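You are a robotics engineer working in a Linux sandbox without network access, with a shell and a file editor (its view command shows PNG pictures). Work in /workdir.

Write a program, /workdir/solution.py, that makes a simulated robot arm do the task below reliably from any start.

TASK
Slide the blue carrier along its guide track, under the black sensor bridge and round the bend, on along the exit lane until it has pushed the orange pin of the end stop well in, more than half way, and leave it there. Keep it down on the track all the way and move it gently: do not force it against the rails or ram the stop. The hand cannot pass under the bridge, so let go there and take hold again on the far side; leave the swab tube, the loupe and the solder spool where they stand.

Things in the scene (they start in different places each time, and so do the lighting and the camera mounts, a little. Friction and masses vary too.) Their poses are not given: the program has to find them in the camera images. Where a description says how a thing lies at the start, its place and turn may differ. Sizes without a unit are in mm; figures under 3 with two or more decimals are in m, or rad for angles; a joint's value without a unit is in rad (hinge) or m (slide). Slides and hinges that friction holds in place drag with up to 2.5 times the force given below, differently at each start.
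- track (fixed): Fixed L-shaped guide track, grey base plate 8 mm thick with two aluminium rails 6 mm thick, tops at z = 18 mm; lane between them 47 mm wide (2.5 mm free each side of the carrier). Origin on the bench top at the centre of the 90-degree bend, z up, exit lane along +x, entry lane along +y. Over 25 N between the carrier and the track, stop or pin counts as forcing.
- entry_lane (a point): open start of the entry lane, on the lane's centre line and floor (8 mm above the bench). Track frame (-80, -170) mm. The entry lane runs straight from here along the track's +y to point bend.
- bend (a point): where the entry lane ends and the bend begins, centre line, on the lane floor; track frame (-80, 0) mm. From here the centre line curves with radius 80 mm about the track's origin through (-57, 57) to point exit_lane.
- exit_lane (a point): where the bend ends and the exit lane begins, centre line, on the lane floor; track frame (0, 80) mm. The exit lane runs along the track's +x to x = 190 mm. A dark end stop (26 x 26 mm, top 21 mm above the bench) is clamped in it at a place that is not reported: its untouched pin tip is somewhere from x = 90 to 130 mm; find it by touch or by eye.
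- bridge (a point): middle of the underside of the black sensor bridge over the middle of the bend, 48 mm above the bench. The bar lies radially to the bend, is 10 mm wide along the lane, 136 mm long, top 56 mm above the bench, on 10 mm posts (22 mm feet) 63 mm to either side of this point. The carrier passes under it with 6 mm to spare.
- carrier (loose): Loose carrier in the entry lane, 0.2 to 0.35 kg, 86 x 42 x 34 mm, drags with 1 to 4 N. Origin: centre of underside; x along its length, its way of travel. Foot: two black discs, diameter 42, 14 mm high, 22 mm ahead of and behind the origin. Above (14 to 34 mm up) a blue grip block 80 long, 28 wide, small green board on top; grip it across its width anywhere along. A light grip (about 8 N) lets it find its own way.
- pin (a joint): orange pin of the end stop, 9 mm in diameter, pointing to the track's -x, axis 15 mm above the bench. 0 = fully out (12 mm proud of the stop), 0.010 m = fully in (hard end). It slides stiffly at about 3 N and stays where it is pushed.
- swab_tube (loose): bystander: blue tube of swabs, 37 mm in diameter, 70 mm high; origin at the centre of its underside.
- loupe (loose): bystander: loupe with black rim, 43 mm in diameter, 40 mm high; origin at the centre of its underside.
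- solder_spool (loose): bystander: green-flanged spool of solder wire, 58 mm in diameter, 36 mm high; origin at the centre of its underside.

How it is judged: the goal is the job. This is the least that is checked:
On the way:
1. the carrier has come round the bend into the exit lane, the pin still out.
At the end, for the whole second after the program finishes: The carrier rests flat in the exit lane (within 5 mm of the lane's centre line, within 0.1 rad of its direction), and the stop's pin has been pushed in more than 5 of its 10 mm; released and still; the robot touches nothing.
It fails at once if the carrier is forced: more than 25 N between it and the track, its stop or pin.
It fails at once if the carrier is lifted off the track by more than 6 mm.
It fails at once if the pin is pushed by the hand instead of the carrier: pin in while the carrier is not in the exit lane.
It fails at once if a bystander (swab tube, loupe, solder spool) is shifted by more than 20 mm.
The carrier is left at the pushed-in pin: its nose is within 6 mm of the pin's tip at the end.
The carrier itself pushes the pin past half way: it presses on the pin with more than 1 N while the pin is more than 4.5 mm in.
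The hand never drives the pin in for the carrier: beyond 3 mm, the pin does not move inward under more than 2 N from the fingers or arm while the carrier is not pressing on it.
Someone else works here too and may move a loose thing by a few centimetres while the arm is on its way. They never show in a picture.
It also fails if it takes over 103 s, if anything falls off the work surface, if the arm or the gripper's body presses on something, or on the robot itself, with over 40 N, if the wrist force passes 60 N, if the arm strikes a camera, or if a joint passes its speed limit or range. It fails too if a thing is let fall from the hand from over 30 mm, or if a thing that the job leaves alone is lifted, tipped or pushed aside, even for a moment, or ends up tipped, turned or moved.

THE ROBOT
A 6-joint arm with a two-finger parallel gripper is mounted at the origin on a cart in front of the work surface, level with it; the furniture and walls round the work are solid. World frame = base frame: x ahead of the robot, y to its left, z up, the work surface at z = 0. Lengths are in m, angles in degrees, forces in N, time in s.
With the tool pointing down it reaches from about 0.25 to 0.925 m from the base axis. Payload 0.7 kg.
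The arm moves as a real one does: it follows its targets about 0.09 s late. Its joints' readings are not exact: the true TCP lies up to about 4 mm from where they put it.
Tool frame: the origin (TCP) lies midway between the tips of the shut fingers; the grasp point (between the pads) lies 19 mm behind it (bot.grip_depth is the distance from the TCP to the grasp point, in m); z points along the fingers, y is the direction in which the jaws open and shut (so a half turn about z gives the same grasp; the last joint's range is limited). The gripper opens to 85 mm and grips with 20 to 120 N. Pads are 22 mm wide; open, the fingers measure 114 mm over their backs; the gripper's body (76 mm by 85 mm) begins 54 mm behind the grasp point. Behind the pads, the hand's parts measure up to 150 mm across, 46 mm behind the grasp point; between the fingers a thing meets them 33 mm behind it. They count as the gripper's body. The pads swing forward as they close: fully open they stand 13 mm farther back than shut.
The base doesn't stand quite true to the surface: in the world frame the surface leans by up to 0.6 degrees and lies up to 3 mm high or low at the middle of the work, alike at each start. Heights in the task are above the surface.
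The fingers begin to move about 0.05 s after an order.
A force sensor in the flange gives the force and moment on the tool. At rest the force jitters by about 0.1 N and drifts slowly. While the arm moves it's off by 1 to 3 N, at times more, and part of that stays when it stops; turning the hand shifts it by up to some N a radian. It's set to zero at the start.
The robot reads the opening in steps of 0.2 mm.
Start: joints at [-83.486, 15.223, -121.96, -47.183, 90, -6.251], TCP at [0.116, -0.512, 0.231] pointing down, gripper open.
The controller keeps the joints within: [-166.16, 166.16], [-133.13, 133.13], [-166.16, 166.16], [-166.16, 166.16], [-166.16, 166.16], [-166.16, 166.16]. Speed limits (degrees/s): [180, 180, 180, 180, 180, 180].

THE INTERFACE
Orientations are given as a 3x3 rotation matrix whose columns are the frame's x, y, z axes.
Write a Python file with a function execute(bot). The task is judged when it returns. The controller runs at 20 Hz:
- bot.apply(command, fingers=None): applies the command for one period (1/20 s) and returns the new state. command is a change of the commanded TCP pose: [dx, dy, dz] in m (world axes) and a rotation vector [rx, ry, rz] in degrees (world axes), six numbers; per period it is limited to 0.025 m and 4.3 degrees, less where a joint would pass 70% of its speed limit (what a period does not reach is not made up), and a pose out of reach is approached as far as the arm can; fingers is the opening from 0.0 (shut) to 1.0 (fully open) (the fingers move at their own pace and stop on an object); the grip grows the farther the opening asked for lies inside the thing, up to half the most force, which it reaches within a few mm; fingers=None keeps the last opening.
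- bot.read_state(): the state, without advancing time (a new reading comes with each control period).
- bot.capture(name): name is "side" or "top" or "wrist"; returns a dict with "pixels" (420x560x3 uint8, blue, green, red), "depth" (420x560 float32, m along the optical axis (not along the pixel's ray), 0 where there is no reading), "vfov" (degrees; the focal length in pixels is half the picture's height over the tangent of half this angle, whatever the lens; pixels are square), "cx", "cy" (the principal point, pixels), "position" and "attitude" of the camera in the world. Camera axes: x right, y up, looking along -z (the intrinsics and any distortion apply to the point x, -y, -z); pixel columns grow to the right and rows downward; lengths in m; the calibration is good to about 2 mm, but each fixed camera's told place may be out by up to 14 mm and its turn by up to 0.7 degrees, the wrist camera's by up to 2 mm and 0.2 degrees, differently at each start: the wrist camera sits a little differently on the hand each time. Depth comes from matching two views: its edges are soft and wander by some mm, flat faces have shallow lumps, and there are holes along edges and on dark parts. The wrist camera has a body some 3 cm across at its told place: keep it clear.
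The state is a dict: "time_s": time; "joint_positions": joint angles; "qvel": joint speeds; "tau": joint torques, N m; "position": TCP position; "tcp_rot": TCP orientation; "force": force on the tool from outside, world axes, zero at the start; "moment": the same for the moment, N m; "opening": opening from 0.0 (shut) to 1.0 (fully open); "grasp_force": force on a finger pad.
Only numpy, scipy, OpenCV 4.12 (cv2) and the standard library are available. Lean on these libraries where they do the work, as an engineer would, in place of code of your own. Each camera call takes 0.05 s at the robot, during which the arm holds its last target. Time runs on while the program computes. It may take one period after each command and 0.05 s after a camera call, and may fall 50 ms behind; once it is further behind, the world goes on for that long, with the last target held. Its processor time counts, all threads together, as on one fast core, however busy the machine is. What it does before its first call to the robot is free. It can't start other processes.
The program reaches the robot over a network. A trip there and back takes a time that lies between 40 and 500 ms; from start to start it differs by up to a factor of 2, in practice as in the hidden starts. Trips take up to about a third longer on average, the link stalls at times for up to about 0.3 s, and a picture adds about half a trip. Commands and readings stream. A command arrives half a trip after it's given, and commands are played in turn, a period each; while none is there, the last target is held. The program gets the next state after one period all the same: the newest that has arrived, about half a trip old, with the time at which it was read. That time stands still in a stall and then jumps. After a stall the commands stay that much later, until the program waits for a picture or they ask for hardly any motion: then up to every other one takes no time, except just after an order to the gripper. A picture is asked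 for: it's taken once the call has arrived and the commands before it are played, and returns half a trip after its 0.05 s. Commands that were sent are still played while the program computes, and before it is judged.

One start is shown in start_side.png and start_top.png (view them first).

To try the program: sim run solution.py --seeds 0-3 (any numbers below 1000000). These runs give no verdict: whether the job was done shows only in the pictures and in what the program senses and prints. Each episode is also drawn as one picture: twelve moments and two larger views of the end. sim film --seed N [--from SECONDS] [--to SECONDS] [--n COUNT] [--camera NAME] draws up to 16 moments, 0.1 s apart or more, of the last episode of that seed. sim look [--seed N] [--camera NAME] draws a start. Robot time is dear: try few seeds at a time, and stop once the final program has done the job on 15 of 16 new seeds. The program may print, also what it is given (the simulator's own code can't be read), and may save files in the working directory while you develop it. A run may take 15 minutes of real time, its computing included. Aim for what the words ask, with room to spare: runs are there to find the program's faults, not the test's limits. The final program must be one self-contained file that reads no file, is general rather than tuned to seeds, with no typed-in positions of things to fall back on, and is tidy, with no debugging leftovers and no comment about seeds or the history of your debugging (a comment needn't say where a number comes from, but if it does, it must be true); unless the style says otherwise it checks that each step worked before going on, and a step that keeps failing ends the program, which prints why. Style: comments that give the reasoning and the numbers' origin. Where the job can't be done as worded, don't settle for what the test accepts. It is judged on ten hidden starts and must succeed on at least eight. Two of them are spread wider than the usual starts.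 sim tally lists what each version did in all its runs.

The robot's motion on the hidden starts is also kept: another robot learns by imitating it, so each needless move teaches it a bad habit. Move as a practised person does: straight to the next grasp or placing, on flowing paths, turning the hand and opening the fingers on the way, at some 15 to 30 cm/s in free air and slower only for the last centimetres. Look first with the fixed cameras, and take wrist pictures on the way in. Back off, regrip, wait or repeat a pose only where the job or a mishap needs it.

View /workdir/start_side.png

View /workdir/start_top.png

```bash
cd /workdir; ls -la; sim --help; sim run --help; sim look --help; sim film --help; nproc; python3 -c "import scipy,cv2,numpy;print(scipy.__version__,numpy.__version__)"; python3 -c "import matplotlib"
```

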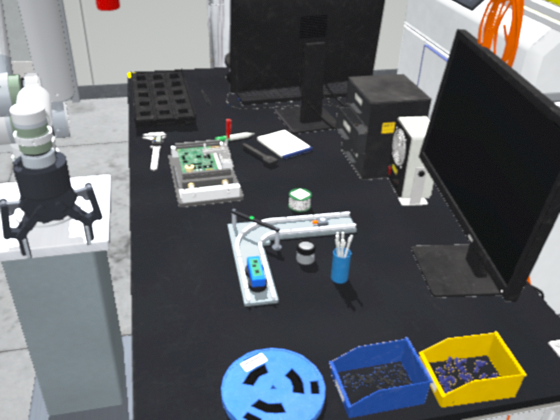

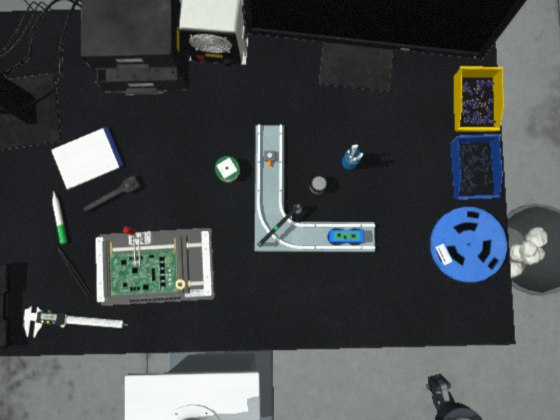

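```text
total 676
drwxr-xr-x  3 agent agent   4096 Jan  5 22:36 .
drwxr-xr-x 23 root  root    4096 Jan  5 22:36 ..
drwxr-xr-x  2 agent agent   4096 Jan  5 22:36 pics
-rw-r--r--  1 agent agent 315812 Jan  1  1970 start_side.png
-rw-r--r--  1 agent agent 359395 Jan  1  1970 start_top.png
usage: sim [-h] {run,look,film,tally} ...

positional arguments:
  {run,look,film,tally}

options:
  -h, --help            show this help message and exit
usage: sim run [-h] [--seeds SEEDS] [--film] program

positional arguments:
  program

options:
  -h, --help     show this help message and exit
  --seeds SEEDS
  --film
usage: sim look [-h] [--seed SEED] [--camera CAMERA]

options:
  -h, --help       show this help message and exit
  --seed SEED
  --camera CAMERA
usage: sim film [-h] [--seed SEED] [--from START] [--to STOP] [--n N]
                [--camera CAMERA]

options:
  -h, --help       show this help message and exit
  --seed SEED
  --from START
  --to STOP
  --n N
  --camera CAMERA
4
1.16.1 2.3.5
Traceback (most recent call last):
  File "<string>", line 1, in <module>
    import matplotlib
ModuleNotFoundError: No module named 'matplotlib'
```

```bash
cd /workdir; for s in 1 2 3 4 5 6; do sim look --seed $s --camera top; done; sim look --seed 1 --camera wrist; ls pics; sim tally
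```

```text
picture: /workdir/pics/look_1.png
picture: /workdir/pics/look_2.png
picture: /workdir/pics/look_3.png
picture: /workdir/pics/look_4.png
picture: /workdir/pics/look_5.png
picture: /workdir/pics/look_6.png
picture: /workdir/pics/look_7.png
look_1.png
look_2.png
look_3.png
look_4.png
look_5.png
look_6.png
look_7.png
no runs yet
```

```bash
cd /workdir; python3 -c "
import cv2,numpy as np
I=[cv2.imread(f'pics/look_{i}.png') for i in range(1,7)]
print(I[0].shape)
cv2.imwrite('m.png',np.vstack([np.hstack(I[:3]),np.hstack(I[3:])]))"
```

View /workdir/m.png

View /workdir/pics/look_7.png

```text
(420, 560, 3)
```

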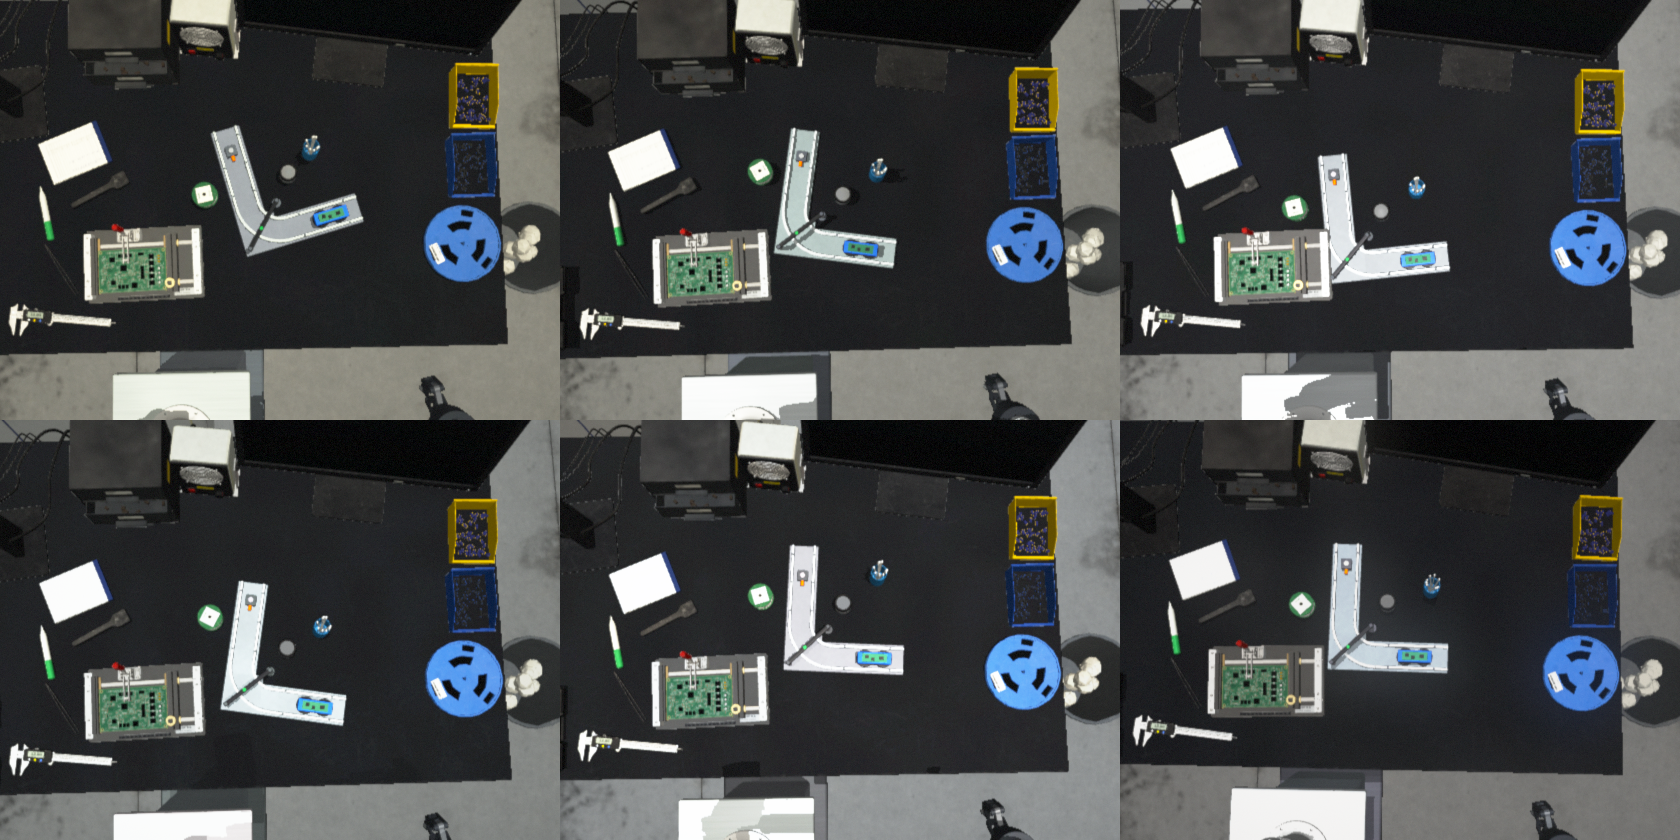

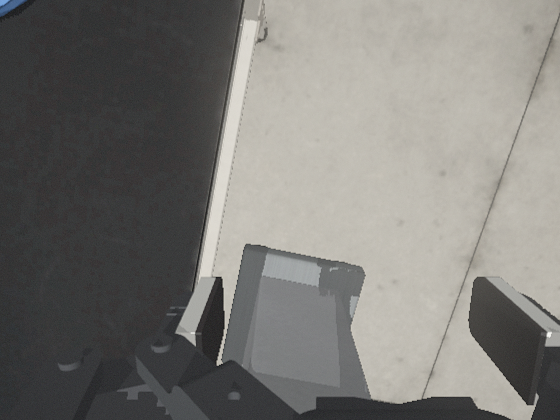

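```bash
cd /workdir; mkdir -p data; cat > probe0.py <<'E'
import pickle,time,numpy as np
def execute(bot):
    np.set_printoptions(precision=4,suppress=True)
    d={'s':bot.read_state()}
    for n in('top','side','wrist'):
        d[n]=bot.capture(n); print(n,bot.read_state()['time_s'],{k:v for k,v in d[n].items() if k not in('pixels','depth')})
    print(d['s'])
    pickle.dump(d,open('data/p0_%d.pkl'%(abs(d['top']['position'][0])*1e7),'wb'))
E
sim run probe0.py --seeds 0-3; ls data
```

```text
seed 0: ran (1.9 s)
  peaks (forces smoothed over 0.04 s; joint_speed as a share of its limit): {'wrist_N': 0.02, 'joint_speed': 0.0}
  printed:
    top 0.1417 {'vfov': 40.278552800125816, 'cx': 277.4116555527273, 'cy': 214.89816457528025, 'position': array([ 0.3921, -0.2081,  1.3698]), 'attitude': array([[-0.003 ,  0.9935, -0.1142],
           [-1.    , -0.0031, -0.0004],
           [-0.0007,  0.1142,  0.9935]])}
    side 0.375 {'vfov': 40.31375827488901, 'cx': 273.85327692242555, 'cy': 213.6588189523716, 'position': array([ 0.2654, -1.2966,  0.777 ]), 'attitude': array([[ 0.9693,  0.1537, -0.1921],
           [-0.2448,  0.5273, -0.8137],
           [-0.0238,  0.8357,  0.5487]])}
    wrist 0.55 {'vfov': 54.10939616007194, 'cx': 283.292606692582, 'cy': 211.0380251541597, 'position': array([ 0.1534, -0.571 ,  0.373 ]), 'attitude': array([[-0.9753,  0.2132,  0.0578],
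           [-0.2209, -0.9403, -0.2589],
           [-0.0009, -0.2653,  0.9642]])}
    {'time_s': 0.0, 'joint_positions': array([ -83.4857,   15.2527, -121.9864,  -47.1621,   90.0003,   -6.2512]), 'qvel': array([ 0.0915, -0.0449, -0.2121, -0.0224, -0.1257, -0.014 ]), 'tau': array([ -0.0395, -16.7227,  11.4001,  -2.5372,  -0.0071,   0.0082]), 'position': array([ 0.116 , -0.5117,  0.2308]), 'tcp_rot': array([[ 0.221 , -0.9753, -0.0001],
           [-0.9753, -0.221 ,  0.0013],
           [-0.0013, -0.0002, -1.    ]]), 'force': array([0., 0., 0.]), 'moment': array([-0.    , -0.0007,  0.0004]), 'grasp_force': 0.0, 'opening': 1.0003747072599531}
seed 1: ran (1.92 s)
  peaks (forces smoothed over 0.04 s; joint_speed as a share of its limit): {'wrist_N': 0.02, 'joint_speed': 0.0}
  printed:
    top 0.15 {'vfov': 40.278552800125816, 'cx': 277.4116555527273, 'cy': 214.89816457528025, 'position': array([ 0.3821, -0.2158,  1.3589]), 'attitude': array([[-0.019 ,  0.9957, -0.0904],
           [-0.9998, -0.0191, -0.0006],
           [-0.0023,  0.0904,  0.9959]])}
    side 0.35 {'vfov': 40.31375827488901, 'cx': 273.85327692242555, 'cy': 213.6588189523716, 'position': array([ 0.2831, -1.2925,  0.8012]), 'attitude': array([[ 0.973 ,  0.1408, -0.1826],
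           [-0.2304,  0.5615, -0.7947],
           [-0.0094,  0.8154,  0.5788]])}
    wrist 0.5667 {'vfov': 54.10939616007194, 'cx': 283.292606692582, 'cy': 211.0380251541597, 'position': array([ 0.1534, -0.571 ,  0.373 ]), 'attitude': array([[-0.9753,  0.2132,  0.0578],
           [-0.2209, -0.9403, -0.2589],
           [-0.0009, -0.2653,  0.9642]])}
    {'time_s': 0.0, 'joint_positions': array([ -83.4856,   15.2528, -121.9865,  -47.1622,   90.0003,   -6.2509]), 'qvel': array([-0.0253,  0.0375, -0.1872,  0.0409,  0.1995,  0.1334]), 'tau': array([ -0.0349, -16.75  ,  11.4105,  -2.5341,   0.016 ,   0.0193]), 'position': array([ 0.116 , -0.5117,  0.2308]), 'tcp_rot': array([[ 0.221 , -0.9753, -0.0001],
           [-0.9753, -0.221 ,  0.0013],
           [-0.0013, -0.0002, -1.    ]]), 'force': array([0., 0., 0.]), 'moment': array([0.0081, 0.0054, 0.0031]), 'grasp_force': 0.0, 'opening': 1.0003747072599531}
seed 2: ran (1.96 s)
  peaks (forces smoothed over 0.04 s; joint_speed as a share of its limit): {'wrist_N': 0.02, 'joint_speed': 0.0}
  printed:
    top 0.2333 {'vfov': 40.278552800125816, 'cx': 277.4116555527273, 'cy': 214.89816457528025, 'position': array([ 0.3752, -0.2272,  1.3967]), 'attitude': array([[-0.0305,  0.9929, -0.1148],
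           [-0.9995, -0.0315, -0.0067],
           [-0.0102,  0.1146,  0.9934]])}
    side 0.4333 {'vfov': 40.31375827488901, 'cx': 273.85327692242555, 'cy': 213.6588189523716, 'position': array([ 0.2904, -1.2926,  0.7978]), 'attitude': array([[ 0.9724,  0.1331, -0.1915],
           [-0.233 ,  0.5241, -0.8191],
           [-0.0086,  0.8412,  0.5407]])}
    wrist 0.6167 {'vfov': 54.10939616007194, 'cx': 283.292606692582, 'cy': 211.0380251541597, 'position': array([ 0.1534, -0.571 ,  0.373 ]), 'attitude': array([[-0.9753,  0.2132,  0.0578],
           [-0.2209, -0.9403, -0.2589],
           [-0.0009, -0.2653,  0.9642]])}
    {'time_s': 0.0, 'joint_positions': array([ -83.4854,   15.2528, -121.9865,  -47.1621,   90.0002,   -6.2508]), 'qvel': array([-0.0464, -0.068 ,  0.0646,  0.109 ,  0.1176, -0.1383]), 'tau': array([ -0.0394, -16.7684,  11.3993,  -2.5376,  -0.0052,  -0.0151]), 'position': array([ 0.116 , -0.5117,  0.2308]), 'tcp_rot': array([[ 0.221 , -0.9753, -0.0001],
           [-0.9753, -0.221 ,  0.0013],
           [-0.0013, -0.0002, -1.    ]]), 'force': array([0., 0., 0.]), 'moment': array([-0.0001,  0.0012,  0.0009]), 'grasp_force': 0.0, 'opening': 1.0003747072599531}
seed 3: ran (1.92 s)
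  peaks (forces smoothed over 0.04 s; joint_speed as a share of its limit): {'wrist_N': 0.02, 'joint_speed': 0.0}
  printed:
    top 0.1583 {'vfov': 40.278552800125816, 'cx': 277.4116555527273, 'cy': 214.89816457528025, 'position': array([ 0.3896, -0.2271,  1.39  ]), 'attitude': array([[-0.0122,  0.9951, -0.0977],
           [-0.9999, -0.0122, -0.0001],
           [-0.0013,  0.0977,  0.9952]])}
    side 0.375 {'vfov': 40.31375827488901, 'cx': 273.85327692242555, 'cy': 213.6588189523716, 'position': array([ 0.2648, -1.2915,  0.7958]), 'attitude': array([[ 0.9732,  0.1038, -0.2051],
           [-0.2279,  0.5535, -0.8011],
           [ 0.0304,  0.8264,  0.5623]])}
    wrist 0.575 {'vfov': 54.10939616007194, 'cx': 283.292606692582, 'cy': 211.0380251541597, 'position': array([ 0.1534, -0.571 ,  0.373 ]), 'attitude': array([[-0.9753,  0.2132,  0.0578],
           [-0.2209, -0.9403, -0.2589],
           [-0.0009, -0.2653,  0.9642]])}
    {'time_s': 0.0, 'joint_positions': array([ -83.4855,   15.2527, -121.9866,  -47.1621,   90.0005,   -6.251 ]), 'qvel': array([-0.0743,  0.0921, -0.0244,  0.1426, -0.0181, -0.0986]), 'tau': array([ -0.0568, -16.7994,  11.3946,  -2.5142,   0.0047,  -0.0031]), 'position': array([ 0.116 , -0.5117,  0.2308]), 'tcp_rot': array([[ 0.221 , -0.9753, -0.0001],
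           [-0.9753, -0.221 ,  0.0013],
           [-0.0013, -0.0002, -1.    ]]), 'force': array([0., 0., 0.]), 'moment': array([-0.0064,  0.001 ,  0.0049]), 'grasp_force': 0.0, 'opening': 1.0003747072599531}
4 run
p0_3752370.pkl
p0_3820578.pkl
p0_3895754.pkl
p0_3921454.pkl
```

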